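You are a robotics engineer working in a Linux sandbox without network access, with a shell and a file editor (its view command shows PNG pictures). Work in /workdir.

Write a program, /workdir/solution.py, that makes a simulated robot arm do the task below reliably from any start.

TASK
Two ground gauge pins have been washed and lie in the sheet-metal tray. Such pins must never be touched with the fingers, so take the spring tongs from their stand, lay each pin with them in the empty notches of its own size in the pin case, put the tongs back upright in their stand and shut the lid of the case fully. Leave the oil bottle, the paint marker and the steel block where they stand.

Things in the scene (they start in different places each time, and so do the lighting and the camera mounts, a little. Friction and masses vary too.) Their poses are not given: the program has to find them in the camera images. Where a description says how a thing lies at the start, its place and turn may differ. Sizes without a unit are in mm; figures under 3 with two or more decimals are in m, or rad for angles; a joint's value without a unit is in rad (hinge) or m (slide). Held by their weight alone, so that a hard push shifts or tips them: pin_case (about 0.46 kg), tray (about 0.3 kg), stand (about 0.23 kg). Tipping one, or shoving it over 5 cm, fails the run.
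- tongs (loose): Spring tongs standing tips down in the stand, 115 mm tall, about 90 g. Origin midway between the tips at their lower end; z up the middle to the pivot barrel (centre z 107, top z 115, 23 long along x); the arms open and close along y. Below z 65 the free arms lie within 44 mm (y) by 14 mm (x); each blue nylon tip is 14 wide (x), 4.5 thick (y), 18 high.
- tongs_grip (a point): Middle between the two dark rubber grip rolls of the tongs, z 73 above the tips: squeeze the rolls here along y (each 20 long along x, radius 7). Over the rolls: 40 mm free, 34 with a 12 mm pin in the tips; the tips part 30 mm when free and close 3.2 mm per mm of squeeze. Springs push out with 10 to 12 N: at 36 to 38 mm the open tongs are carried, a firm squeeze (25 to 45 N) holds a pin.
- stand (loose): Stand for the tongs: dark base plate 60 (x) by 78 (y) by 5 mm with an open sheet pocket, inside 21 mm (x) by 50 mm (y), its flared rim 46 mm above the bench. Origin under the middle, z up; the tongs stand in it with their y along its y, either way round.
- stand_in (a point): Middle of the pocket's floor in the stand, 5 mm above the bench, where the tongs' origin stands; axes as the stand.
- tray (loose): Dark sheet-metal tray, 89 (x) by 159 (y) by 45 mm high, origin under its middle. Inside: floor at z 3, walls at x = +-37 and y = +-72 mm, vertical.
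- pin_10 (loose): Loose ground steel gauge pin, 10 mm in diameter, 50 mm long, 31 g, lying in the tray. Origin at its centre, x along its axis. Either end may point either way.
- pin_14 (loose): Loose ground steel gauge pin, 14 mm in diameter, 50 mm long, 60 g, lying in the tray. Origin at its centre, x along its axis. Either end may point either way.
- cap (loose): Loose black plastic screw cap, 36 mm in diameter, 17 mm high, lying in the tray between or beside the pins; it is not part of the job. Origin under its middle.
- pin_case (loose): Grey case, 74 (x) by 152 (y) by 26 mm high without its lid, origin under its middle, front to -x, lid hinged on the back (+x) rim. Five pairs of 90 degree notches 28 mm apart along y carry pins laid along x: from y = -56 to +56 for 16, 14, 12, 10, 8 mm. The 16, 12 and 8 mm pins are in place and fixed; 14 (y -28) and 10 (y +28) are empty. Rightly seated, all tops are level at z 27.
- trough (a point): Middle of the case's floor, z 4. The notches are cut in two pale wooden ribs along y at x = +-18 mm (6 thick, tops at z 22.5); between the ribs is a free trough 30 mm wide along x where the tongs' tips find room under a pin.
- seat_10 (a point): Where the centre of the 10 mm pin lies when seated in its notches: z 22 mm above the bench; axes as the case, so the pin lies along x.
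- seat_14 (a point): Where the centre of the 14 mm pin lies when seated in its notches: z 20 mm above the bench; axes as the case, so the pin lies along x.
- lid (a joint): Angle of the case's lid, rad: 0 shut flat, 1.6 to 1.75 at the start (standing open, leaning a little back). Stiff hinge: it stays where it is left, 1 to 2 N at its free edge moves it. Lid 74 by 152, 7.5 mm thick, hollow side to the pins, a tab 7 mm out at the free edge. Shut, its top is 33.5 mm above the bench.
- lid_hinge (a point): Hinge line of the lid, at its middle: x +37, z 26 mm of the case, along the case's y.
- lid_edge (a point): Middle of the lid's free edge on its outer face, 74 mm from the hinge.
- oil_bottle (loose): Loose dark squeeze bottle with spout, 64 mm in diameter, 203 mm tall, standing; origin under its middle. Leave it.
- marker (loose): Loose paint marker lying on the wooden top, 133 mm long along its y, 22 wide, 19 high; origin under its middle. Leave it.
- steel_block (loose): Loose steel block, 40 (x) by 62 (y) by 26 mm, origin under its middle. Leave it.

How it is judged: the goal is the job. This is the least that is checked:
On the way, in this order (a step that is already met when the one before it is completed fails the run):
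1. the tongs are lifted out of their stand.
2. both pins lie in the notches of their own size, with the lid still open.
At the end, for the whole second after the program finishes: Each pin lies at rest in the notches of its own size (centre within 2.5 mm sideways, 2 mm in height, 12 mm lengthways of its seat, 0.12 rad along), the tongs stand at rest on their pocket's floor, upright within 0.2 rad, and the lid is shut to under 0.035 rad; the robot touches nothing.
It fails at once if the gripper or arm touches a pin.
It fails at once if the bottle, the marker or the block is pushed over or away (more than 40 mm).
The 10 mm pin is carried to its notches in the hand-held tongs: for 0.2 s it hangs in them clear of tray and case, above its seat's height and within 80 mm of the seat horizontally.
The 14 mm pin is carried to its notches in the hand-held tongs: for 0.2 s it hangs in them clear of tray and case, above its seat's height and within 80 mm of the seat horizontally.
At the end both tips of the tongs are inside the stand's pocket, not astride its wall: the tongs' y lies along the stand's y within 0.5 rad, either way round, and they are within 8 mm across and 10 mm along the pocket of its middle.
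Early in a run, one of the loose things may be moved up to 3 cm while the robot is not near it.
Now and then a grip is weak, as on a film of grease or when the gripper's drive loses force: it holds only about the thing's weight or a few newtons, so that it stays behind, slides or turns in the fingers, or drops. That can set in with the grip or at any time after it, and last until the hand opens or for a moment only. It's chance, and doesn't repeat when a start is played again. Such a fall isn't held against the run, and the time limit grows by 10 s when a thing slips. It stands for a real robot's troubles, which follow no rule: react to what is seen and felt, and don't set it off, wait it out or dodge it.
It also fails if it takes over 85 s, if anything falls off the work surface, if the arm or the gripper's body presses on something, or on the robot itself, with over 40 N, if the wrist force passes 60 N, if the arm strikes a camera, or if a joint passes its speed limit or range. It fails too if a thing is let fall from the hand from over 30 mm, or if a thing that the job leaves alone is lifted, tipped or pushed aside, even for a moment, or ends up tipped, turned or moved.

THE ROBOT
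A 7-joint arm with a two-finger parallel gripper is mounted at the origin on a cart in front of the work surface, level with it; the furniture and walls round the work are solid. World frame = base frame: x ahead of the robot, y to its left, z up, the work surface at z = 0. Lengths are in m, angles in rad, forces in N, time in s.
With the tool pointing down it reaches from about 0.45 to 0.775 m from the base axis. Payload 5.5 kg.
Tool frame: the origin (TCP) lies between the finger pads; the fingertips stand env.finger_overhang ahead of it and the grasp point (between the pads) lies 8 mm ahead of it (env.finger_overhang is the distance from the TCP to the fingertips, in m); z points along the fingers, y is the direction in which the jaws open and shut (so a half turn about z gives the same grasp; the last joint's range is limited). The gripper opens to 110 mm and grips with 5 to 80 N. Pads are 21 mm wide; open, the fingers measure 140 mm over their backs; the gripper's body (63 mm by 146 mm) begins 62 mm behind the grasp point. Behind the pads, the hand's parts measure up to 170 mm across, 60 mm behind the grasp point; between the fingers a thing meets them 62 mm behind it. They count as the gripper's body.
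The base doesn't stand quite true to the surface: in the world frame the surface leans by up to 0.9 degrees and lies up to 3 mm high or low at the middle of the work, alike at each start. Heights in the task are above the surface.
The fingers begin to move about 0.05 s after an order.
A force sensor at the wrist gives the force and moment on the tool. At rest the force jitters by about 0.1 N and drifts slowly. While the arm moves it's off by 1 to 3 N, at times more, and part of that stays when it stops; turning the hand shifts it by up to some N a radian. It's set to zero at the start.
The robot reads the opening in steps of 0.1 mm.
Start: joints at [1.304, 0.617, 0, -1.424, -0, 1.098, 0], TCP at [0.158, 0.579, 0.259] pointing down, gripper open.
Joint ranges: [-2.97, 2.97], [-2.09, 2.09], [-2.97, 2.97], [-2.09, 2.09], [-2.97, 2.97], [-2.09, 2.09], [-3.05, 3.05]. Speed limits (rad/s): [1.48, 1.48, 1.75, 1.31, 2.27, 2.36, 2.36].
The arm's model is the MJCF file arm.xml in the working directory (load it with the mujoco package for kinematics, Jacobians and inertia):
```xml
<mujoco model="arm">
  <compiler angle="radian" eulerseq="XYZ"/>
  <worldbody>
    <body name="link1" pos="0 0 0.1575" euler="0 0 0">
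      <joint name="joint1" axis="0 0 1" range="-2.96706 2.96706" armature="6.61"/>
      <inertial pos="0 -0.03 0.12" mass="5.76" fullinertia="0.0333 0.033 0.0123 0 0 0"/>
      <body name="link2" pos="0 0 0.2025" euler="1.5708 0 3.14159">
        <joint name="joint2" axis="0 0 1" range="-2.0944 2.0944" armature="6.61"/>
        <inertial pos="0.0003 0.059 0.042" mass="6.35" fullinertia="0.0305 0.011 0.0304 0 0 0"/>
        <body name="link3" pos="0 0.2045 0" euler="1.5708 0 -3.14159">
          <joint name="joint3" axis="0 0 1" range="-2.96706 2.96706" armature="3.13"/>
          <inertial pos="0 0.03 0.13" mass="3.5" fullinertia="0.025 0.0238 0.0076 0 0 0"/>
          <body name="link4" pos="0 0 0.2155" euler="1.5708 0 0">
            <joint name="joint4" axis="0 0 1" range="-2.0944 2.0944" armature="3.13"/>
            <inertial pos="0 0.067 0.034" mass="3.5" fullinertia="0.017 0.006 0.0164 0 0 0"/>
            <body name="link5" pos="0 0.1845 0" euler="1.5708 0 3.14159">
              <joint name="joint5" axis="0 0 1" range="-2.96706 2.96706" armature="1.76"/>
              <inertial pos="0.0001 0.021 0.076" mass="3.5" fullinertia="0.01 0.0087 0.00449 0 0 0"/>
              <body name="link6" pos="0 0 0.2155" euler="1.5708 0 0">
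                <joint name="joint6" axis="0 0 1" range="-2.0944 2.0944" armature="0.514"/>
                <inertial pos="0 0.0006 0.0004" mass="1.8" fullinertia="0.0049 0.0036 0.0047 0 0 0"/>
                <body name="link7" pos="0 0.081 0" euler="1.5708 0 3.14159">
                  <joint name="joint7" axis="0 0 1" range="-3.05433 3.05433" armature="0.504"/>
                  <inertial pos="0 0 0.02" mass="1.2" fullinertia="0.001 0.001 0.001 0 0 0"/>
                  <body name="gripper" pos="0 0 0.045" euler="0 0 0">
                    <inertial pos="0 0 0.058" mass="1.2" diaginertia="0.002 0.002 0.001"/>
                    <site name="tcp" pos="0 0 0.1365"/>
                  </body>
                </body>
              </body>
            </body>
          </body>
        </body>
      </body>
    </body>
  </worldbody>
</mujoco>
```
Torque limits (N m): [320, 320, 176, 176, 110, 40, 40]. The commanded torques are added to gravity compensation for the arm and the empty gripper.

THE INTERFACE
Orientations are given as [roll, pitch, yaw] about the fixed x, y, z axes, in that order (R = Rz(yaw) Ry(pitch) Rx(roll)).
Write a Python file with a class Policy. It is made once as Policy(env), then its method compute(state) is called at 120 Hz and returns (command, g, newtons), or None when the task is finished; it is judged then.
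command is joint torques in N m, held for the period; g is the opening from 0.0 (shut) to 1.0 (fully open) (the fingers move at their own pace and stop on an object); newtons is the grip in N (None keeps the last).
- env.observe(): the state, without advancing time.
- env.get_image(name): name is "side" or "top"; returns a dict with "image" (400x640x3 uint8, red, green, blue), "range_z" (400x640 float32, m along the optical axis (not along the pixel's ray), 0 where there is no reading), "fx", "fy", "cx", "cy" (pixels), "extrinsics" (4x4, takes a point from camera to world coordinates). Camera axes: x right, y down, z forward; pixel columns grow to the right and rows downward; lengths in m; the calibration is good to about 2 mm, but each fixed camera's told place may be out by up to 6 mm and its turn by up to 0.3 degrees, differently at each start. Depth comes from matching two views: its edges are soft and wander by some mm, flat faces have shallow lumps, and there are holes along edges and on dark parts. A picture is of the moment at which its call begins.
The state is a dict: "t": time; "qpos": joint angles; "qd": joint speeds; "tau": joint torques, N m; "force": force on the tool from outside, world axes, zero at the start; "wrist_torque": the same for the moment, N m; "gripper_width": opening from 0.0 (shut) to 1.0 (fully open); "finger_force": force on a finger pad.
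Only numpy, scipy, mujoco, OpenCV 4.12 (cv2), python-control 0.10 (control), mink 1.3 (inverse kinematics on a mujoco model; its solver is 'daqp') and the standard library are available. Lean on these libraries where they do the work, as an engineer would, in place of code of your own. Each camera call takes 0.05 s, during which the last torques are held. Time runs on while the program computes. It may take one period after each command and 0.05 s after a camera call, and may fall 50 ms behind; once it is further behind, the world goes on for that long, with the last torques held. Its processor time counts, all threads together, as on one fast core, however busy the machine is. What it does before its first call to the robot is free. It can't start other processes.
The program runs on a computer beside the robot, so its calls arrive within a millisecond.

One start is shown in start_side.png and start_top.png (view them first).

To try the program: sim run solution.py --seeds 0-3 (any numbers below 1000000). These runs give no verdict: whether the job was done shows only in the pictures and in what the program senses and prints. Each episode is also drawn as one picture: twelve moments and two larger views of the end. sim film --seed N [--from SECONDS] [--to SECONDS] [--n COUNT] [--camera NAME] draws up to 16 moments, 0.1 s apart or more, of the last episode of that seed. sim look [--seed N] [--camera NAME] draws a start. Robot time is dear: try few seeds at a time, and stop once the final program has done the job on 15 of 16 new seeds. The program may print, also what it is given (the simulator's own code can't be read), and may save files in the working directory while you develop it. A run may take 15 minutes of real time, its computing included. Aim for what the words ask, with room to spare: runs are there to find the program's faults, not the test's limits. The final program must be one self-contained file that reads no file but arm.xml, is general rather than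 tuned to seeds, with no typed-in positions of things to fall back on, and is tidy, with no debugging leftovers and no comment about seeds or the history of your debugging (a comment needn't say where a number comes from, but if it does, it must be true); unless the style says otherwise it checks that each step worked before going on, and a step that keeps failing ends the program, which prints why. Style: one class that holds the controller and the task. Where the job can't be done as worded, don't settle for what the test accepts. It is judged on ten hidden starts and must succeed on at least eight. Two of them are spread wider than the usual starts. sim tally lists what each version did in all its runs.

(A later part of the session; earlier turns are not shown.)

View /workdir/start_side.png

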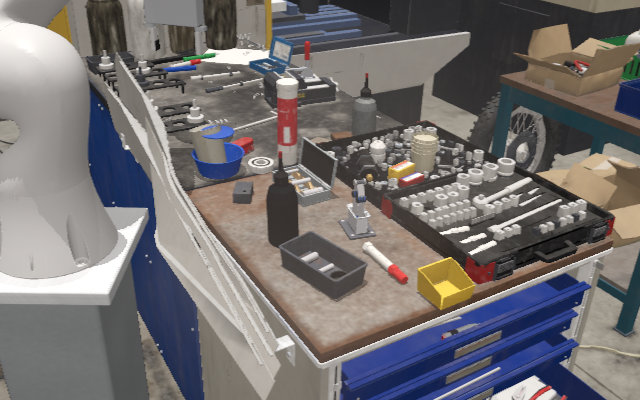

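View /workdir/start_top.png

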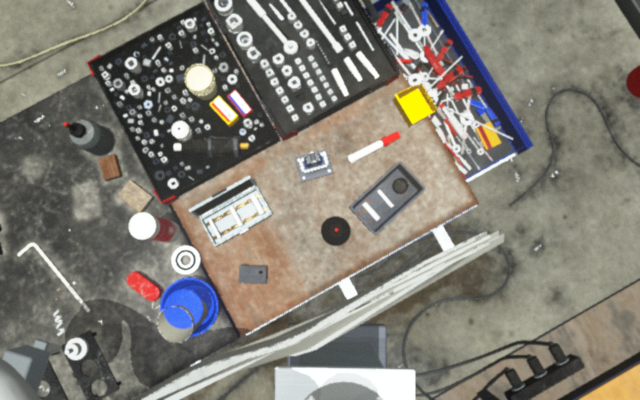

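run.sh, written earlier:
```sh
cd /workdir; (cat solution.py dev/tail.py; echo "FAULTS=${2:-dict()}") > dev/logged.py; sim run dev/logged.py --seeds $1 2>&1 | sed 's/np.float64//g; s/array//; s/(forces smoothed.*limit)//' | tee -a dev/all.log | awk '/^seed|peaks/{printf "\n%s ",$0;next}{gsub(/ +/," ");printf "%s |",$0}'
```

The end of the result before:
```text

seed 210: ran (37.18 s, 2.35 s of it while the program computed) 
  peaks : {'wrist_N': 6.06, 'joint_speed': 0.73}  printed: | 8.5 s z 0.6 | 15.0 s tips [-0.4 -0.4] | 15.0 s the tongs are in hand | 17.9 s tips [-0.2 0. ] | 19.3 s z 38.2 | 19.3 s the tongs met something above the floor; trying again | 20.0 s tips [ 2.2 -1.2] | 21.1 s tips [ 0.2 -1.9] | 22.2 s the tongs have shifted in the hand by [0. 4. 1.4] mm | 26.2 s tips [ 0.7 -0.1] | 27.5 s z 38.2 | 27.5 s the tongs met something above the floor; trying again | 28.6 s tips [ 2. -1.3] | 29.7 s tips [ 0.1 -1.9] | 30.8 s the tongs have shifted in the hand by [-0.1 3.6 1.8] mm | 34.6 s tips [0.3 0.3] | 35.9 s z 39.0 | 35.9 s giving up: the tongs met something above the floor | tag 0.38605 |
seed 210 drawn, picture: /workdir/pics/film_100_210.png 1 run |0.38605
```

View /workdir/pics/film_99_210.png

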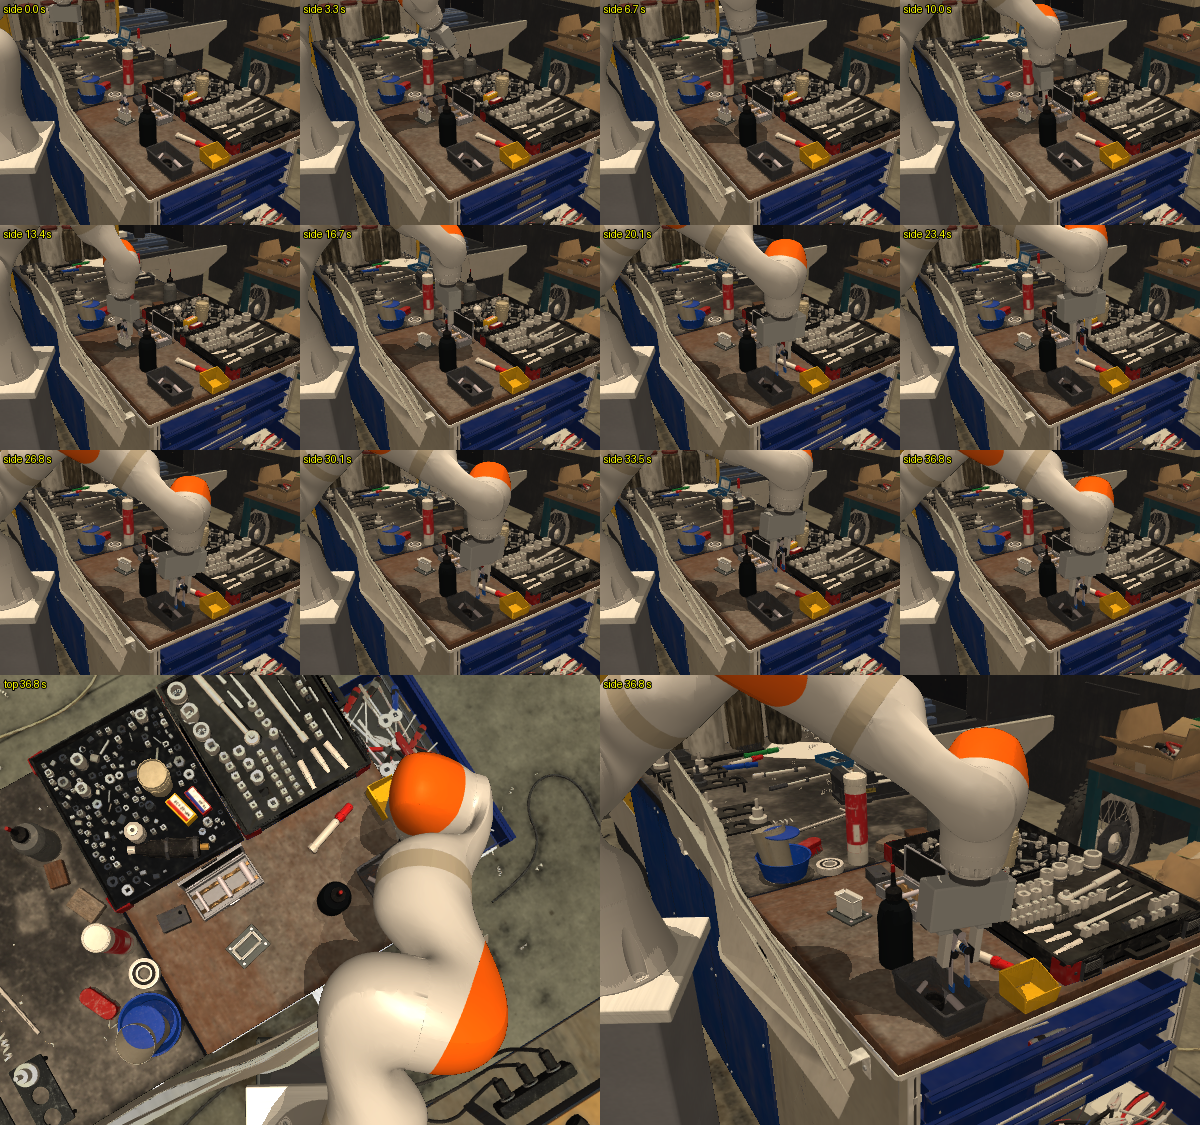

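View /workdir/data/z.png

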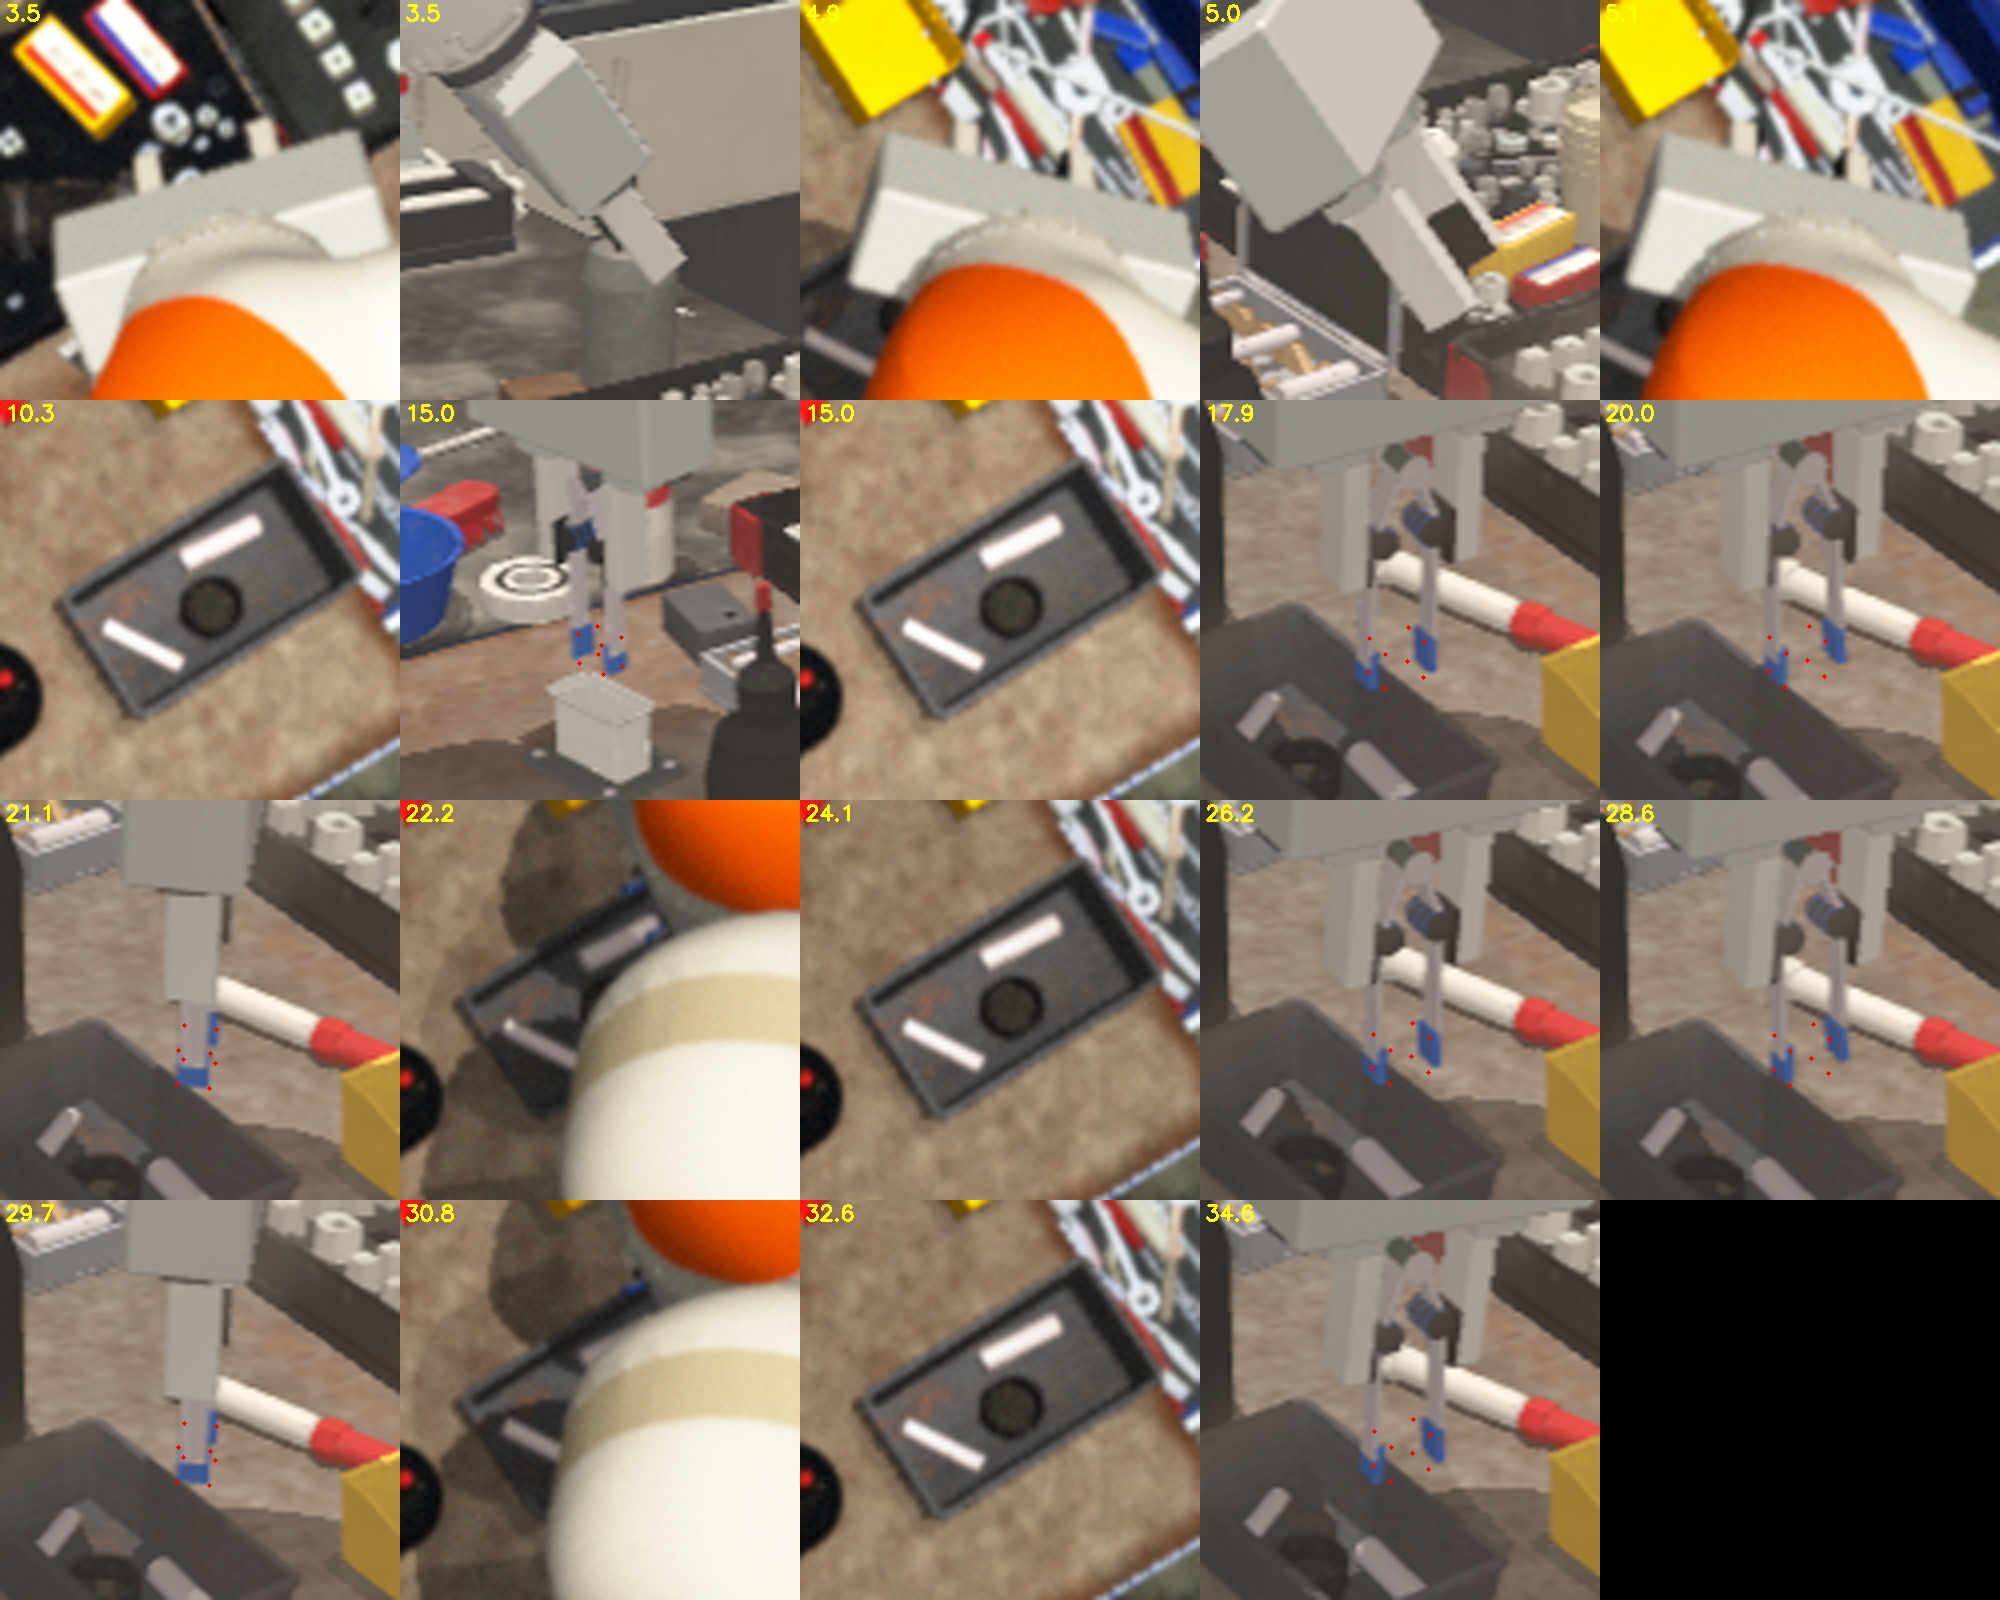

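```bash
cd /workdir && cat solution.py
```

```bash
cd /workdir && cat dev/t5.py dev/tail.py dev/run.sh dev/dry.py dev/ed.py; ls data | head -100; sim tally
```

```text
"""Lay two gauge pins in their case with spring tongs, put the tongs back and shut the lid.

Poses are 4x4 matrices in the bench frame (z = 0 on the wooden top), in metres. The hand frame has its
origin at the grasp point, z towards the wrist and y across the jaws. Steps that take time are generators
that yield once per control period; a step that fails raises RuntimeError and is tried again.
"""
import itertools

import cv2
import mink
import mujoco
import numpy as np
from scipy.interpolate import CubicSpline
from scipy.optimize import least_squares
from scipy.spatial.transform import Rotation

MM = 1e-3
DT = 1 / 120
TRIES = 3

SPEED_LIMITS = np.array([1.48, 1.48, 1.75, 1.31, 2.27, 2.36, 2.36])
BANDWIDTH = 24.0                # of the joint servo, rad/s
SENSED_MASS = 2.5               # beyond the wrist's force sensor, kg
STROKE = 110 * MM
GRIP_FORCE = 40.0

ROLL_HEIGHT = 73 * MM           # of the grip rolls above the tongs' tips
ROLL_DEPTH = 3 * MM             # of the grip rolls behind the grasp point
JAWS_CLEAR = 56 * MM            # opening with which the jaws pass over the tongs
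JAWS_SQUEEZE = 27 * MM          # narrower than the shut tongs, so the full grip force acts
SQUEEZE_GIVE = 1.8 * MM         # by which the tongs yield to that force
CARRY_GAP = 20 * MM             # between the tips of the empty tongs
PICK_ROLLS = (0, 0.07, -0.07, 0.14, -0.14, 0.2, -0.2)       # leans of the tongs about a pin
PICK_PITCHES = (0, 0.12, -0.12, 0.24, -0.24)                # and along it

POCKET_FLOOR = 5 * MM
TRAY_FLOOR = 3 * MM
SEATS = {10: (0, 28 * MM, 22 * MM), 14: (0, -28 * MM, 20 * MM)}     # in the case, by the pin's diameter in mm
HINGE = np.array([37, 0, 26]) * MM
LID_THICKNESS = 7.5 * MM
BOTTLE_HEIGHTS = np.array([0, 125, 140, 158, 170, 205]) * MM
BOTTLE_RADII = np.array([32, 32, 18, 16, 9, 5]) * MM

CELL = 4 * MM                   # of the map of the bench
MAP_CORNER = np.array([-0.1, -0.8])
MAP_SHAPE = (275, 400)
# How things look in the map: rectangles (x0, x1, y0, y1, height, is wood) in mm, later ones on top.
PLANS = {
    "case": [(-49, 37, -84, 84, 0, 1), (-37, 37, -76, 76, 18, 0), (37, 54, -76, 76, 80, 0)],
    "tray": [(-54, 54, -89, 89, 0, 1), (-44, 44, -79, 79, 32, 0), (-34, 34, -69, 69, 7, 0)],
    "stand": [(-42, 42, -51, 51, 0, 1), (-30, 30, -39, 39, 8, 0), (-16, 16, -30, 30, 45, 0),
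              (-10, 10, -18, 18, 75, 0)],
}


def pose(xyz=(0, 0, 0), yaw=0.0, roll=0.0, pitch=0.0):
    """Pose turned by yaw, then by roll about its own x, then by pitch about its own y."""
    out = np.eye(4)
    if yaw or roll or pitch:
        out[:3, :3] = Rotation.from_euler("ZXY", [yaw, roll, pitch]).as_matrix()
    out[:3, 3] = xyz
    return out


def apply(transform, points):
    return np.asarray(points) @ transform[:3, :3].T + transform[:3, 3]


def heading(transform):
    return np.arctan2(transform[1, 0], transform[0, 0])


def bearing(transform):
    return np.arctan2(transform[1, 3], transform[0, 3])


def raised(transform, height):
    return pose((0, 0, height)) @ transform


def grid(*axes):
    return np.array(np.meshgrid(*axes, indexing="ij")).reshape(len(axes), -1).T


def box(x0, x1, y0, y1, z0, z1, spacing=np.inf):
    """Points on a box given in mm: its corners, or its whole surface at the given spacing."""
    limits = np.array([[x0, x1], [y0, y1], [z0, z1]], float)
    points = grid(*(np.linspace(a, b, 2 + int(abs(b - a) / spacing)) for a, b in limits))
    return points[(points[:, :, None] == limits).any((1, 2))] * MM


def ring(radius, z):
    """Points on a level circle given in mm."""
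    angles = np.linspace(0, 2 * np.pi, 16, endpoint=False)
    return np.c_[radius * np.cos(angles), radius * np.sin(angles), np.full(16, z)] * MM


def cells(points):
    """Row and column indices of the map at some places."""
    index = np.floor((np.asarray(points)[..., :2] - MAP_CORNER) / CELL).astype(int)
    return tuple(np.moveaxis(np.clip(index, 0, np.array(MAP_SHAPE) - 1), -1, 0))


def paint(layer, points, value):
    """Fill the convex hull of some places in a layer of the map."""
    return cv2.fillConvexPoly(layer, cv2.convexHull(np.int32(cells(points)[::-1]).T.copy()), value)


def roll_width(gap):
    """Width over the tongs' rolls at a given gap between their tips."""
    return 40 * MM - (30 * MM - gap) / 3.2


def tip_gap(width):
    """Gap between the tongs' tips at a given width over their rolls."""
    return 30 * MM - 3.2 * (40 * MM - width)


def maximise(score, spans, count):
    """Coarse-to-fine grid search round zero; score takes one row of parameters per trial."""
    best, steps = np.zeros(len(spans)), grid(*(np.linspace(-span, span, count) for span in spans))
    for level in range(3):
        trials = best + steps / 3 ** level
        scores = score(trials)
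        best = trials[scores.argmax()]
    return best, scores.max()


class Policy:
    def __init__(self, env):
        cv2.setNumThreads(1)
        self.model = mujoco.MjModel.from_xml_path("arm.xml")
        self.model.jnt_range[5, 0] = 0.12       # keeps the wrist off its singularity
        self.data = mujoco.MjData(self.model)
        self.ik = mink.Configuration(self.model)
        self.ik_tool = mink.FrameTask("tcp", "site", 1.0, 0.3)
        self.ik_elbow = mink.PostureTask(self.model, [0, 0, 1.0, 0, 0, 0, 0])
        self.ik_elbow.set_target(np.zeros(7))
        self.ik_limits = [mink.ConfigurationLimit(self.model, min_distance_from_limits=0.018)]
        self.tcp_in_hand = pose((0, 0, 8 * MM), pitch=np.pi)

        self.env = env
        self.state = env.observe()
        self.finger_end = 8 - env.finger_overhang / MM      # z in the hand frame, mm
        self.fingertips = box(-11, 11, -15, 15, self.finger_end, self.finger_end)       # when shut
        self.q_ref, self.v_ref, self.a_ref = self.state["qpos"].copy(), np.zeros(7), np.zeros(7)
        self.integral, self.coasting = np.zeros(7), False
        self.force, self.acceleration = np.zeros(3), np.zeros(3)
        self.opening = STROKE

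        self.base = np.eye(4)                   # the robot's base in the bench frame
        self.cameras, self.told = {}, {}        # their poses in the bench frame, and as told in the base frame
        self.sightings = {"top": [], "side": []}
        self.grey = self.wood = None            # warmth of colourless things and of the wood
        self.middle = self.top = None           # of the wooden top: its middle and its outline
        self.clutter = self.terrain = None      # height maps
        self.things, self.bottle = {}, None

        self.tongs = None                       # their pose in the hand while they are held
        self.pin = None                         # size and pose in the tongs of a pin that they hold
        self.missing = set(SEATS)               # sizes not yet in the case
        self.levelled = self.grip_suspect = self.lid_pushed = False
        self.failures, self.missed_picks = [], 0
        self.task = self.run()

    # ------------------------------------------------------------------ control

    def compute(self, state):
        self.state = state
        self.force += 0.5 * (state["force"] + SENSED_MASS * self.acceleration - self.force)
        try:
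            next(self.task)
        except StopIteration:
            return None
        except RuntimeError as error:
            self.report(f"giving up: {error}")
            return None
        return self.torque(), float(self.opening / STROKE), GRIP_FORCE

    def torque(self):
        """Computed torque with an integral term, which alone holds the arm while the program computes."""
        if self.coasting:
            self.coasting = False
            return self.integral.copy()
        data, error = self.data, self.q_ref - self.state["qpos"]
        data.qpos[:], data.qvel[:] = self.state["qpos"], 0
        mujoco.mj_forward(self.model, data)
        gravity = data.qfrc_bias.copy()
        data.qvel[:] = self.v_ref
        mujoco.mj_forward(self.model, data)
        mass, jacobian = np.zeros((7, 7)), np.zeros((3, 7))
        mujoco.mj_fullM(self.model, data, mass)
        mujoco.mj_jacSite(self.model, data, jacobian, None, 0)
        self.acceleration = jacobian @ self.a_ref
        self.integral += mass @ error * 0.2 * BANDWIDTH ** 3 * DT
        wanted = self.a_ref + BANDWIDTH ** 2 * error + 1.6 * BANDWIDTH * (self.v_ref - self.state["qd"])
        return mass @ wanted + data.qfrc_bias - gravity + self.integral

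    def report(self, text):
        print(f"{self.state['t']:5.1f} s  {text}")

    def width(self):
        return self.state["gripper_width"] * STROKE

    def hand(self, q=None):
        """The hand's pose at joint angles q, by default the commanded ones."""
        self.data.qpos[:] = self.q_ref if q is None else q
        mujoco.mj_kinematics(self.model, self.data)
        tcp = pose(self.data.site_xpos[0])
        tcp[:3, :3] = self.data.site_xmat[0].reshape(3, 3)
        return self.base @ tcp @ np.linalg.inv(self.tcp_in_hand)

    def solve(self, hand, q):
        """Joint angles for a hand pose, starting from q; None if it is out of reach."""
        self.ik.update(q)
        self.ik_tool.set_target(mink.SE3.from_matrix(np.linalg.inv(self.base) @ hand @ self.tcp_in_hand))
        for _ in range(12):
            step = mink.solve_ik(self.ik, [self.ik_tool, self.ik_elbow], 1.0, "daqp", 1e-6, limits=self.ik_limits)
            self.ik.integrate_inplace(step * 0.4 / max(0.4, abs(step).max()), 1.0)
            if abs(self.ik_tool.compute_error(self.ik)).max() < 2e-5:
                return self.ik.q
        return None

    def reachable(self, hand):
        """Whether the hand can be at a pose with some range to spare in every joint."""
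        q = self.solve(hand, np.array([bearing(hand), 0.7, 0, -1.5, 0, 0.9, 0]))
        return q is not None and abs(q[:, None] - self.model.jnt_range).min() > 0.04

    def trace(self, poses):
        """Joint angles along hand poses that begin at the present one; None if any is out of reach."""
        joints = [self.q_ref]
        for hand in poses[1:]:
            joints.append(self.solve(hand, joints[-1]))
            if joints[-1] is None:
                return None
        return joints

    # ------------------------------------------------------------------ motion

    def wait(self, seconds):
        for _ in range(round(seconds / DT)):
            yield

    def settle(self, speed):
        for _ in range(30):
            yield
            if abs(self.state["qd"]).max() < speed:
                break

    def pause(self):
        """Come to rest and leave a steady torque on, for a picture or a long computation."""
        yield from self.settle(0.006)
        self.coasting = True
        yield

    def jaws(self, width, seconds):
        """Bring the jaws to a width at an even pace."""
        for opening in np.linspace(self.width(), width, round(seconds / DT)):
            self.opening = opening
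            yield
        yield from self.wait(0.15)

    @staticmethod
    def bow(shift, bulge):
        """Sideways offset at the middle of a leg; short and upright legs stay nearly straight."""
        return np.cross(shift, [0, 0, bulge]) / max(np.linalg.norm(shift[:2]), 0.1)

    def path(self, goals, speed, bulge=0.0):
        """Times and hand poses of a smooth path through the goals, made of overlapping minimum-jerk legs."""
        poses = [self.hand(), *goals]
        legs, start, end = [], 0.0, 0.0
        for a, b in itertools.pairwise(poses):
            shift, turn = b[:3, 3] - a[:3, 3], Rotation.from_matrix(b[:3, :3] @ a[:3, :3].T).as_rotvec()
            bow = self.bow(shift, bulge)
            length, angle = np.linalg.norm(shift) + 1.5 * np.linalg.norm(bow), np.linalg.norm(turn)
            duration = max(0.1, 1.9 * length / speed, 1.9 * length ** 0.5, 1.1 * angle, 0.9 * angle ** 0.5)
            start = end - 0.4 * min(end - start, duration)
            end = start + duration
            legs.append((start, duration, shift, bow, turn))
        times = np.linspace(0, end, 6 + int(end / 0.07))
        out, turned = np.tile(poses[0], (len(times), 1, 1)), Rotation.from_matrix(poses[0][:3, :3])
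        for start, duration, shift, bow, turn in legs:
            u = np.clip((times[:, None] - start) / duration, 0, 1)
            share = u ** 3 * (10 - 15 * u + 6 * u * u)
            out[:, :3, 3] += share * shift + 4 * share * (1 - share) * bow
            turned = Rotation.from_rotvec(share * turn) * turned
        out[:, :3, :3] = turned.as_matrix()
        return times, out

    def follow(self, times, joints, limit):
        """Track a timed joint path, slowed to suit the speed limits; True if a force above the limit ended it."""
        if joints is None:
            raise RuntimeError("a move leads out of the arm's reach")
        rates = CubicSpline(times, joints, bc_type="clamped")(np.linspace(0, times[-1], 100), 1)
        times = times * max(1.0, (abs(rates) / SPEED_LIMITS).max() / 0.75)
        spline = CubicSpline(times, joints, bc_type="clamped")
        yield from self.settle(0.015)
        tare = np.zeros(3)
        for _ in range(4):
            yield
            tare += self.force / 4
        t, rate, touched, fault = 0.0, 1.0, False, None
        while t < times[-1] and rate > 0:
            touched = touched or np.linalg.norm(self.force - tare) > limit
            fault = fault or self.grip_fault()
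            deceleration = 4.0 if touched else 2.0 if fault else 0.0
            braking = min(rate, deceleration * DT / (abs(spline(t, 1)).max() + 1e-9))
            rate -= braking
            self.q_ref, self.v_ref = spline(t), spline(t, 1) * rate
            self.a_ref = spline(t, 2) * rate ** 2 - spline(t, 1) * braking / DT
            yield
            t += DT * rate
        self.q_ref, self.v_ref, self.a_ref = spline(min(t, times[-1])), np.zeros(7), np.zeros(7)
        if fault:
            raise RuntimeError(fault)
        return touched

    def approach(self, *goals, speed, limit):
        """Move through the goals; True if a force above the limit ended the move."""
        times, poses = self.path(goals, speed)
        return (yield from self.follow(times, self.trace(poses), limit))

    def move(self, *goals, speed=0.3, limit=20.0):
        if (yield from self.approach(*goals, speed=speed, limit=limit)):
            raise RuntimeError("the hand met something unexpected")

    def feel(self, depth, limit):
        """Creep down by at most the depth; True if something was touched on the way."""
        yield from self.wait(0.05)
        start, times = self.hand(), np.linspace(0, depth / 0.01, 10)
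        return (yield from self.follow(times, self.trace([raised(start, -0.01 * t) for t in times]), limit))

    def lower(self, goal, doubt=4.5 * MM):
        """Go down until something is felt; returns how far above the goal that was, or None if nothing was."""
        if (yield from self.approach(raised(goal, doubt), speed=0.11, limit=4.0)):
            yield from self.move(raised(self.hand(), 4 * MM))
< truncated lines 337-880 >
...t in the hand as believed; if not, measure them anew from two sides."""
        sightings, start = [(yield from self.sight_tips())], self.hand()
        if sightings[0] is None or np.linalg.norm(sightings[0][1]) < pixels:
            return False
        for turn in (0.9, -0.9):
            turning = [pose(start[:3, 3], yaw) @ pose(-start[:3, 3]) @ start for yaw in np.linspace(0, turn, 4)]
            if self.clearance(turning, self.hand_points()).min() > 8 * MM and self.reachable(turning[-1]):
                yield from self.move(turning[-1])
                sightings.append((yield from self.sight_tips()))
                yield from self.move(start)
                break
        jacobians, shifts = zip(*filter(None, sightings))
        prior = np.diag(0.5 / (np.array([8, 3, 10]) * MM))
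        offset = np.linalg.lstsq(np.vstack([*jacobians, prior]), np.r_[np.ravel(shifts), 0, 0, 0])[0]
        # Nothing pulls the rolls sideways on the pads, so a sideways offset of the tips is a turn about the rolls.
        rolls, origin = apply(self.tongs, [0, 0, ROLL_HEIGHT]) + [0, 0, offset[2]], self.tongs[:3, 3] + offset
        turn = Rotation.align_vectors(rolls - origin, self.tongs[:3, 2])[0]
        self.tongs[:3, :3], self.tongs[:3, 3] = turn.as_matrix() @ self.tongs[:3, :3], origin
        self.report(f"the tongs have shifted in the hand by {(offset / MM).round(1)} mm")
        return True

    def take_tongs(self):
        """Grasp the tongs by their rolls, leaning the hand if it needs room, and lift them out of the stand."""
        self.opening = JAWS_CLEAR
        if not self.tongs_standing((yield from self.look("stand"))):
            raise RuntimeError("the tongs are not in their stand")
        standing, options = raised(self.facing(self.things["stand"]), POCKET_FLOOR), []
        for pitch in (0, 0.15, -0.15, 0.3, -0.3, 0.45, -0.45):
            hand = standing @ pose((0, 0, ROLL_HEIGHT), pitch=pitch) @ pose((0, 0, -ROLL_DEPTH))
            options.append((abs(pitch), [hand, raised(hand, 75 * MM)]))

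        def serves_seats(hand):
            holds = [np.linalg.inv(hand) @ standing @ pose((0, 0, 6 * MM), pitch=pitch) for pitch in PICK_PITCHES]
            return all(any(self.can_seat(size, held) for held in holds) for size in self.missing)

        self.build_terrain(tongs=False)
        hand, over = self.choose(options, self.hand_points(JAWS_CLEAR, fingers=False), serves_seats)
        self.build_terrain()
        yield from self.travel(over)
        yield from self.move(hand, speed=0.15, limit=5.0)
        yield from self.jaws(43 * MM, 0.1)
        yield from self.jaws(roll_width(CARRY_GAP), 0.5)
        self.tongs, self.grip_suspect = np.linalg.inv(hand) @ standing, False
        self.build_terrain()
        yield from self.move(raised(hand, 62 * MM), speed=0.12)
        yield from self.tongs_shifted()
        if apply(self.tongs, [0, 0, ROLL_HEIGHT])[2] < ROLL_DEPTH - 6 * MM:
            self.grip_suspect = True
            raise RuntimeError("the tongs slid down as they were lifted")
        self.report("the tongs are in hand")

    def return_tongs(self):
        """Stand the tongs on their pocket's floor and let go; in a doubtful grip they are carried squeezed shut."""
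        yield from self.jaws(JAWS_SQUEEZE if self.grip_suspect else roll_width(CARRY_GAP), 0.1)
        yield from self.look("stand")
        standing = raised(self.facing(self.things["stand"]), POCKET_FLOOR)
        yield from self.travel(self.holding(raised(standing, 62 * MM)))
        if (yield from self.tongs_shifted()):
            yield from self.move(self.holding(raised(standing, 62 * MM)))
        height = yield from self.lower(self.holding(standing))
        if height is not None and height > 20 * MM:
            raise RuntimeError("the tongs did not go into their pocket")
        yield from self.move(raised(self.hand(), 0.6 * MM))
        self.tongs = None
        yield from self.jaws(43 * MM, 0.4)
        yield from self.jaws(JAWS_CLEAR, 0.1)
        yield from self.move(raised(self.hand(), 75 * MM))
        self.build_terrain()
        self.report("the tongs are back in their stand")

    # ------------------------------------------------------------------ the pins

    def count_pins(self):
        view = yield from self.look("case")
        self.missing = {size for size in SEATS if not self.seated(view, size)}

    def next_pin(self):
        """Size and pose of a pin still to be laid, the larger first, and points on what lies near it."""
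        view = yield from self.look("tray")
        pins, near = self.find_pins(view, True, len(self.missing)), [np.zeros((0, 3))]
        if pins:
            walls = box(-37, 37, -72, 72, 3, 45, 4)
            walls = walls[(abs(walls[:, :2]) > np.array([36, 71]) * MM).any(1)]
            near += [apply(self.things["tray"], walls), self.find_cap(view) + np.vstack([ring(18, 2), ring(18, -15)])]
        else:
            pins = self.find_pins(view, False, 1) or self.find_pins((yield from self.look("case")), False, 1)
        if not pins:
            raise RuntimeError("a pin is neither in its notches nor to be seen in the tray or on the bench")
        fits, *others = sorted(pins, key=lambda fits: fits[10][1] - fits[14][1])
        near += [apply(other[10][0], box(-25, 25, -5, 5, 0, 0, 4)) for other in others]
        size = 14 if others else max(self.missing, key=lambda size: fits[size][1])
        return size, self.facing(fits[size][0]), np.vstack(near)

    def plan_pick(self, size, pin, near, gap):
        """Hand poses that set the tongs' tips on the floor astride a pin, and above that."""
        tips = box(-7, 7, -gap / 2 / MM - 4.5, gap / 2 / MM + 4.5, 0, 0)

        def crowding(tongs):
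            outside = abs(apply(np.linalg.inv(tongs), near)[:, :2]) - [7 * MM, gap / 2 + 7 * MM]
            return 0.1 * (4 - outside.max(1).min(initial=4 * MM) / MM)

        options = []
        for roll, pitch in itertools.product(PICK_ROLLS, PICK_PITCHES):
            leaning = pin @ pose(roll=roll, pitch=pitch)
            sink = (apply(leaning, tips)[:, 2].min() - pin[2, 3] + size / 2 * MM) / leaning[2, 2]
            if sink + 7 * MM * abs(pitch) < 2 * MM:     # the tips would not reach past the pin's middle
                continue
            shifts = [(0.01 * abs(x) + 0.08 * abs(y), pose(pin[:3, :2] @ [x, y] * MM) @ leaning @ pose((0, 0, -sink)))
                      for x, y in grid([0, 3, -3], [0, 1.5, -1.5])]
            cost, tongs = min(((cost + crowding(tongs), tongs) for cost, tongs in shifts), key=lambda shift: shift[0])
            hand = self.holding(tongs)
            options.append((cost + 1.5 * abs(roll) + abs(pitch), [hand, raised(hand, 68 * MM)]))
        return self.choose(options, self.hand_points(tongs=False),
                           lambda hand: self.can_seat(size, np.linalg.inv(hand) @ pin))

    def pick(self, size, pin, near):
        """Take a pin up, with another gap after each miss; the jaws' width then tells the pin's true size."""
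        gap = (size + (8, 6, 10)[self.missed_picks % 3]) * MM
        self.missed_picks += 1
        yield from self.jaws(roll_width(gap), 0.1)
        yield from self.pause()
        hand, over = self.plan_pick(size, pin, near, gap)
        yield from self.travel(over)
        height = None if (yield from self.tongs_shifted()) else (yield from self.lower(hand))
        if height is None:
            self.grip_suspect = True
            raise RuntimeError("the tongs slide in the hand")
        if height > 4.5 * MM:
            raise RuntimeError("the tongs met something above the floor")
        yield from self.move(raised(self.hand(), 0.7 * MM))
        yield from self.jaws(roll_width(size * MM) - 1 * MM, 0.35)
        yield from self.jaws(JAWS_SQUEEZE, 0.2)
        felt = tip_gap(self.width() + SQUEEZE_GIVE) / MM
        if abs(felt - 12) > 4.5:
            raise RuntimeError("the tongs did not close on the pin")
        held = np.linalg.inv(self.hand() @ self.tongs) @ raised(pin, height)
        held[1, 3] = 0          # the closing tips have centred it
        self.pin, self.missed_picks = (min(SEATS, key=lambda size: abs(size - felt)), held), 0
        yield from self.move(over, speed=0.2)

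    def seat_options(self, size, held):
        """Ways to seat a pin held at the given pose in the hand, leaning about its axis: at the seat and above."""
        seat, options = self.facing(self.things["case"] @ pose(SEATS[size])), []
        for roll in np.arange(-0.48, 0.5, 0.06):
            hand = seat @ pose(roll=roll) @ np.linalg.inv(held)
            lean = abs((np.linalg.inv(seat) @ hand)[1, 2])
            if lean < 0.28:
                options.append((lean, [hand, raised(hand, 40 * MM)]))
        return sorted(options, key=lambda option: option[0])

    def can_seat(self, size, held):
        points = self.hand_points(roll_width(CARRY_GAP), tongs=False)
        return any(self.clearance(hands, points).min() > 6 * MM and all(map(self.reachable, hands))
                   for _, hands in self.seat_options(size, held))

    def plan_place(self):
        size, held = self.pin
        return self.choose(self.seat_options(size, self.tongs @ held), self.hand_points(tongs=False))

    def place(self):
        """Lower the held pin until its notches are felt, and draw the opened tongs off it."""
        yield from self.look("case")
        hand, over = self.plan_place()
        yield from self.travel(over)
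        if (yield from self.tongs_shifted()):
            self.grip_suspect = True
            hand, over = self.plan_place()
            yield from self.move(over)
        height = yield from self.lower(hand)
        if height is not None and height > 7.5 * MM:
            raise RuntimeError("the pin met something above its notches")
        yield from self.move(raised(self.hand(), 0.5 * MM))
        size, self.pin = self.pin[0], None
        yield from self.jaws(roll_width((size + 8) * MM), 0.4)
        self.missing.discard(size)
        yield from self.move(self.holding(self.hand() @ self.tongs @ pose((0, 0, 20 * MM))), over, speed=0.2)
        self.report(f"the {size} mm pin is laid")

    # ------------------------------------------------------------------ the lid

    def lid_sweep(self, along, attitude):
        """Hand poses that push the lid shut; the fingertips slide towards the hinge, which holds the case down."""
        tips, hands = apply(attitude, self.fingertips), []
        for angle in np.linspace(1.9, 0.12, 13):
            outward, normal = np.array([[-np.cos(angle), 0, np.sin(angle)], [np.sin(angle), 0, np.cos(angle)]])
            radius = np.interp(angle, (0, 0.8, 1.6), (48 * MM, 52 * MM, 66 * MM))
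            standoff = LID_THICKNESS - ((tips - tips.mean(0)) @ normal).min()
            hands.append(pose(HINGE + [0, along, 0] + radius * outward + standoff * normal - tips.mean(0)) @ attitude)
        return self.things["case"] @ np.array(hands)

    def shut_lid(self):
        """Sweep the lid down from behind and press it home; the fingertips' height then tells that it is shut."""
        self.opening = 0.0
        yield from self.pause()
        options, leans = [], ((0, 0), (0, 0.25), (0.3, 0), (-0.3, 0))
        for along, yaw, (roll, pitch) in itertools.product((0, 25, -25, 50, -50), (0, 0.8, -0.8, 1.57, -1.57), leans):
            hands = self.lid_sweep(along * MM, pose(roll=roll, pitch=pitch) @ pose(yaw=yaw))
            cost = 0.004 * abs(along) + 0.1 * abs(yaw) + 0.6 * (abs(roll) + pitch)
            options.append((cost, [raised(hands[0], 45 * MM), *hands]))
        self.build_terrain(lid=False)
        over, *hands = self.choose(options, self.hand_points(0.0, fingers=False))
        self.build_terrain()
        yield from self.travel(over)
        yield from self.move(hands[0], speed=0.15, limit=5.0)
        self.lid_pushed = True
        times = np.linspace(0, 3.0, 36)
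        sweep = CubicSpline(np.linspace(0, 1, len(hands)), hands)((1 - np.cos(np.pi * times / times[-1])) / 2)
        jammed = yield from self.follow(times, self.trace(sweep), 15.0)
        pressed = not jammed and (yield from self.feel(12 * MM, 7.0))
        height = apply(self.hand(), self.fingertips)[:, 2].min()
        yield from self.move(raised(self.hand(), 0.08))
        if not pressed or height > HINGE[2] + LID_THICKNESS + 2 * MM:
            raise RuntimeError("the lid did not go down fully")
        self.report(f"the lid is shut, its top felt at {height / MM:.1f} mm")

    # ------------------------------------------------------------------ the job

    def recover(self):
        """After a failed step: take stock of what is in the hand and in the case, clear of the bench."""
        yield from self.wait(0.2)
        if self.pin and self.pin_lost():
            self.pin = None
        if self.tongs is not None and self.grip_lost():
            self.tongs = None
            yield from self.jaws(JAWS_CLEAR, 0.1)
        elif self.tongs is not None and not self.pin:
            self.grip_suspect |= bool(self.grip_weak())
            if self.hand()[2, 3] < 0.11:
                yield from self.jaws(roll_width(CARRY_GAP), 0.2)
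        yield from self.move(raised(self.hand(), max(0, 0.15 - self.hand()[2, 3])), speed=0.15)
        self.build_terrain()
        if self.tongs is not None:
            yield from self.tongs_shifted(1.5)
        if self.tongs is not None and self.grip_suspect and not self.pin:
            yield from self.return_tongs()
        if self.levelled and not self.pin and not self.lid_pushed:
            yield from self.count_pins()

    def work(self):
        """Do whatever is left of the job."""
        if not self.levelled:
            yield from self.level()
        while self.missing:
            if self.tongs is not None and self.grip_suspect and not self.pin:
                yield from self.return_tongs()
            if self.tongs is None:
                yield from self.take_tongs()
            if not self.pin:
                yield from self.pick(*(yield from self.next_pin()))
            yield from self.place()
            if not self.missing:
                yield from self.count_pins()
        if self.tongs is not None:
            yield from self.return_tongs()
        if not self.tongs_standing((yield from self.look("stand"))):
            raise RuntimeError("the tongs are not in their stand")
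        yield from self.shut_lid()

    def run(self):
        self.survey()
        yield from self.calibrate()
        while True:
            try:
                if self.failures:
                    yield from self.recover()
                yield from self.work()
                return self.report("the job is done")
            except RuntimeError as error:
                self.failures.append(str(error))
                if self.failures.count(str(error)) >= TRIES:
                    raise
                self.report(f"{error}; trying again")
```

```text
from t1 import *
class Rep(Policy):
    def outline(s,*a,**k):
        r=super().outline(*a,**k); s.last=r; return r
def restore(p,m):
    p.env.get_image=lambda n:m['raw']; p.cameras[m['name']]=m['pose']; p.base=m['base']; p.state=m['st']; p.things=dict(m['things']); p.bottle=m['bottle']; p.tongs=m['tongs']; p.pin=m.get('pin'); p.q_ref=m['st']['qpos']
    return p.picture(m['name'])
def start(tag):
    D=pickle.load(open('/workdir/data/run_%s.pkl'%tag,'rb')); p=Rep(Env(None)); it=iter(D['IM']); p.env.get_image=lambda n:next(it)['raw']; p.survey(); return p,D
if __name__=='__main__':
  f,A=plt.subplots(4,4,figsize=(20,20)); A=A.ravel(); k=0
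  for tag in ('0.38881','0.39452','0.40255'):
    p,D=start(tag)
    for m in D['IM'][3:7]:
        v=restore(p,m); p.sight_hand(v); P=p.project(v,p.last[0])+p.dbg[0]; a=A[k]; k+=1
        a.imshow(v['image'],interpolation='bicubic'); a.plot(*P.T,'r.',ms=3); u=P.mean(0); a.set_xlim(u[0]-55,u[0]+55); a.set_ylim(u[1]+55,u[1]-55); a.set_title(str(p.dbg))
  p,D=start('0.38881')
  for m in D['IM']:
    if m['name']=='top' and 37<m['st']['t']<41.5:
        print(m['st']['t']); v=restore(p,m); a=A[k]; n='case' if k==12 else 'tray'; k+=1; u=p.project(v,p.things[n][:3,3]); a.imshow(v['image'],interpolation='bicubic'); a.set_xlim(u[0]-45,u[0]+45); a.set_ylim(u[1]+45,u[1]-45)
        for ft in p.find_pins(v,raised(p.things['tray'],.003),.032,.068,1): a.plot(*p.project(v,apply(ft[10][0],box(-25,25,-5,5,0,0))).T,'r+'); print(ft[10][1],ft[14][1])
        if k==16: break
  plt.tight_layout(pad=.2); plt.savefig('/workdir/data/p.png',dpi=90)


import pickle, time, os, traceback, json
_P = Policy
class Policy(_P):
    def __init__(s, env):
        s.L=[]; s.IM=[]; s.EV=[]; s.fault=None; s.active=None; s.tp=None; s.tt=None
        super().__init__(env)
    def picture(s, name):
        v=super().picture(name)
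        s.IM.append(dict(name=name,raw={k:v[k] for k in('image','range_z','fx','fy','cx','cy','extrinsics')},pose=v['pose'],st=s.state,base=s.base,tongs=None if s.tongs is None else s.tongs.copy(),pin=s.pin,things=dict(s.things),bottle=s.bottle))
        if len(s.IM)==1:
            s.tag='%.5f'%v['extrinsics'][0,3]; s.fault=FAULTS.get(s.tag)
        return v
    def report(s,t):
        s.EV.append((s.state['t'],t)); super().report(t)
    def lower(s,*a):
        h=yield from super().lower(*a); s.report('z %s'%(None if h is None else round(h*1000,1))); return h
    def sight_tips(s):
        r=yield from super().sight_tips(); s.report('tips %s'%(None if r is None else r[1].round(1))); return r
    def dump(s):
        pickle.dump(dict(L=np.array(s.L),IM=s.IM,EV=s.EV),open('/workdir/data/run_%s.pkl'%s.tag,'wb'))
    def compute(s, st):
        try: r=super().compute(st)
        except Exception:
            traceback.print_exc(); r=None
        if r is None or st['t']>84.5:
            s.dump(); print('tag',s.tag); return None
        t=st['t']; h=s.hand(st['qpos'])[:3,3]
        if s.pin and s.tp is None: s.tp=t
        if s.tongs is not None and s.tt is None: s.tt=t
        if s.fault and s.active is None and eval(s.fault[0]): s.active=t; s.report('INJECT '+s.fault[1])
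        if s.active is not None and s.fault:
            if s.opening>.045 or t>s.active+s.fault[2]: s.fault=None
            elif s.fault[1]=='weak': r=(r[0],r[1],5.)
            else: r=(r[0],.046/.11,r[2])
        s.L.append(np.r_[st['t'],st['force'],st['wrist_torque'],st['gripper_width']*110,s.opening*1000,st['finger_force'],h,st['qpos'],r[0],s.q_ref])
        return r
cd /workdir; (cat solution.py dev/tail.py; echo "FAULTS=${2:-dict()}") > dev/logged.py; sim run dev/logged.py --seeds $1 2>&1 | sed 's/np.float64//g; s/array//; s/(forces smoothed.*limit)//' | tee -a dev/all.log | awk '/^seed|peaks/{printf "\n%s ",$0;next}{gsub(/ +/," ");printf "%s |",$0}'
from t1 import *
import solution, traceback
from multiprocessing import Pool
class Dry(Policy):
    def report(s,t): s.out.append(f'{s.T:5.1f} {t}')
    def picture(s,n): s.T+=.05; return super().picture(n)
    def width(s): return s.w if s.w else s.opening
    def grip_fault(s): return None
    def hidden_real(s): pass
    def sight_hand(s,v):
        p=apply(np.linalg.inv(s.base),s.hand()[:3,3]); return p,apply(np.linalg.inv(v['extrinsics']),p),.5
    def tongs_shifted(s,px=0): yield; return False
    def choose(s,options,points,usable=lambda h:True):
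        r=super().choose(options,points,usable); c=[c for c,h in options if h is r][0]
        (c>.15 or s.clearance(r,points).min()<.012) and s.report(f'{sys._getframe(1).f_code.co_name[-5:]}* {c:.2f} {s.clearance(r,points).min()*1000:.0f}'); return r
    def seated(s,v,z): return True
    def feel(s,d,l):
        s.T+=.5; s.q_ref=s.solve(raised(s.hand(),-d/2),s.q_ref); yield; return True
    def jaws(s,w,t):
        s.opening=w; s.T+=t+.15; s.w=roll_width(s.size*MM)-SQUEEZE_GIVE if w<.03 else None; yield
    def pick(s,size,pin,near): s.size=size; yield from super().pick(size,pin,near)
    def find_pins(s,v,t,n):
        pins=super().find_pins(v,t,2); assert len(pins)==2
        return pins if n==2 else [max(pins,key=lambda f:f[10][1]-f[14][1])]
    def follow(s,times,J,limit):
        if J is None: raise RuntimeError('unreachable')
        poses=np.array([s.hand(q) for q in J])
        if sys._getframe(1).f_code.co_name=='travel':
            sp=CubicSpline(times,J,bc_type='clamped'); Q=np.array([s.hand(q) for q in sp(np.linspace(0,times[-1],150))])
            aw=np.linalg.norm(Q[:,None,:2,3]-Q[[0,-1],:2,3],axis=-1).min(1); c=s.clearance(Q,s.hand_points())
            if (aw>.008).any() and c[aw>.008].min()<.004: s.report(f'TIGHT* {c[aw>.008].min()*1000:.0f}@{aw[aw>.008][c[aw>.008].argmin()]*1000:.0f} ends {c[0]*1000:.0f},{c[-1]*1000:.0f}')
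        r=CubicSpline(times,J,bc_type='clamped')(np.linspace(0,times[-1],100),1); k=max(1,(abs(r)/SPEED_LIMITS).max()/.75)
        if k>1.4: s.report(f'SLOW {k:.1f}')
        s.T+=times[-1]*k; s.q_ref=J[-1]; s.state['qpos']=J[-1]
        if s.tongs is not None: s.hi=max(s.hi,poses[:,2,3].max()-.07); s.oh=max(s.oh,max(s.overhang(p[:3,3]) for p in poses))
        yield; return False
def one(k):
    p=Dry(Env(load()[k])); p.out=[]; p.T=0; p.w=None; p.hi=0; p.oh=0; p.state.update(qd=np.zeros(7),finger_force=11); t=time.process_time(); mx=0
    try:
        t0=None
        for _ in p.task:
            t1=time.process_time(); mx=max(mx,t1-t0 if t0 else 0); t0=t1
    except Exception as ex: p.out.append(traceback.format_exc()[-400:])
    keep=[o for o in p.out if any(w in o for w in('*','SLOW','again','Error','done'))]
    return f'{k} cpu {time.process_time()-t:.1f} max {mx:.1f} hi {p.hi:.2f} oh {p.oh:.2f} | '+' |'.join(keep).replace('np.float64','')
if __name__=='__main__':
    ks=eval(sys.argv[1]) if len(sys.argv)>1 else range(len(load()))
    for r in Pool(4).map(one,ks): print(r)
class Ed:
    def __init__(s,f='/workdir/solution.py'): s.f=f; s.s=open(f).read()
    def rep(s,a,b):
        assert s.s.count(a)==1,(s.s.count(a),a)
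        s.s=s.s.replace(a,b)
    def between(s,a,b,new):
        i=s.s.index(a); j=s.s.index(b,i) if b else len(s.s); s.s=s.s[:i]+new+s.s[j:]
    def save(s): open(s.f,'w').write(s.s)
all.png
cap_1799218520631537632.pkl
cap_1799218520857382089.pkl
cap_1799218521196765543.pkl
cap_1799218522752100129.pkl
cap_1799218567923895899.pkl
cap_1799218568113995632.pkl
cap_1799218568205418982.pkl
cap_1799218569549503446.pkl
cap_1799218582736710898.pkl
cap_1799218587041986797.pkl
cap_1799218588735553482.pkl
cap_1799218589955740254.pkl
cap_1799218594942206647.pkl
cap_1799218598560229080.pkl
cap_1799218599353494699.pkl
cap_1799218606837694955.pkl
cap_1799222062030562573.pkl
cap_1799222062583059503.pkl
cap_1799222062905217292.pkl
cap_1799222074850115503.pkl
cap_1799222087722805007.pkl
cap_1799222094433238278.pkl
cap_1799222101372895154.pkl
cap_1799222105492204571.pkl
cap_1799222110918310932.pkl
cap_1799222116294561672.pkl
cap_1799222122408266160.pkl
cap_1799222127785777318.pkl
cap_1799222142782953996.pkl
cap_1799222144094147946.pkl
cap_1799222156362905720.pkl
cap_1799222161359879504.pkl
cap_1799222173333301590.pkl
cap_1799222181014904599.pkl
cap_1799222182223340110.pkl
cap_1799222197721857377.pkl
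cap_1799222214890201873.pkl
cap_1799222215202752605.pkl
cap_1799222222534928019.pkl
cap_1799222232276559882.pkl
cap_1799222239776212349.pkl
cap_1799222240056269938.pkl
cap_1799222264670396671.pkl
cap_1799222266604868543.pkl
cap_1799222268326609255.pkl
cap_1799222268411863988.pkl
cap_1799222287119484255.pkl
cap_1799222292225775262.pkl
ex1.pkl
p.png
run_0.38605.pkl
run_0.38754.pkl
run_0.38881.pkl
run_0.38968.pkl
run_0.38993.pkl
run_0.39085.pkl
run_0.39344.pkl
run_0.39452.pkl
run_0.39771.pkl
run_0.39960.pkl
run_0.40255.pkl
run_0.41332.pkl
run_0.41369.pkl
run_0.41464.pkl
run_0.41551.pkl
v0.png
v1.png
v2.png
v3.png
z.png
version 1, dev/cap.py: 48 runs, on seeds 0-15,100-131; peak wrist force 0 N, highest fall 0 mm, largest shift of a thing to be left alone 1 mm
version 2, dev/ex1.py: 1 runs, on seeds 1; peak wrist force 0 N, highest fall 0 mm, largest shift of a thing to be left alone 0 mm
version 3, dev/ex1.py: 1 runs, on seeds 1; peak wrist force 3 N, highest fall 0 mm, largest shift of a thing to be left alone 0 mm
version 4, dev/logged.py: 1 runs, on seeds 1; peak wrist force 19 N, highest fall 2 mm, largest shift of a thing to be left alone 0 mm
version 5, dev/logged.py: 8 runs, on seeds 2-9; peak wrist force 8 N, highest fall 6 mm, largest shift of a thing to be left alone 1 mm
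version 6, dev/logged.py: 4 runs, on seeds 2,4-6; peak wrist force 9 N, highest fall 1 mm, largest shift of a thing to be left alone 1 mm
version 7, dev/logged.py: 4 runs, on seeds 2,4-5,7; peak wrist force 8 N, highest fall 4 mm, largest shift of a thing to be left alone 1 mm
version 8, dev/logged.py: 8 runs, on seeds 8-15; peak wrist force 11 N, highest fall 5 mm, largest shift of a thing to be left alone 19 mm
version 9, dev/logged.py: 4 runs, on seeds 9,11,14-15; peak wrist force 62 N, highest fall 17 mm, largest shift of a thing to be left alone 8 mm
version 10, dev/logged.py: 4 runs, on seeds 8,12,14-15; peak wrist force 10 N, highest fall 95 mm, largest shift of a thing to be left alone 2 mm
version 11, solution.py as it stands: 16 runs, on seeds 200-215; peak wrist force 10 N, highest fall 6 mm, largest shift of a thing to be left alone 1 mm
version 12, dev/logged.py: 1 runs, on seeds 210; peak wrist force 6 N, highest fall 0 mm, largest shift of a thing to be left alone 1 mm
```

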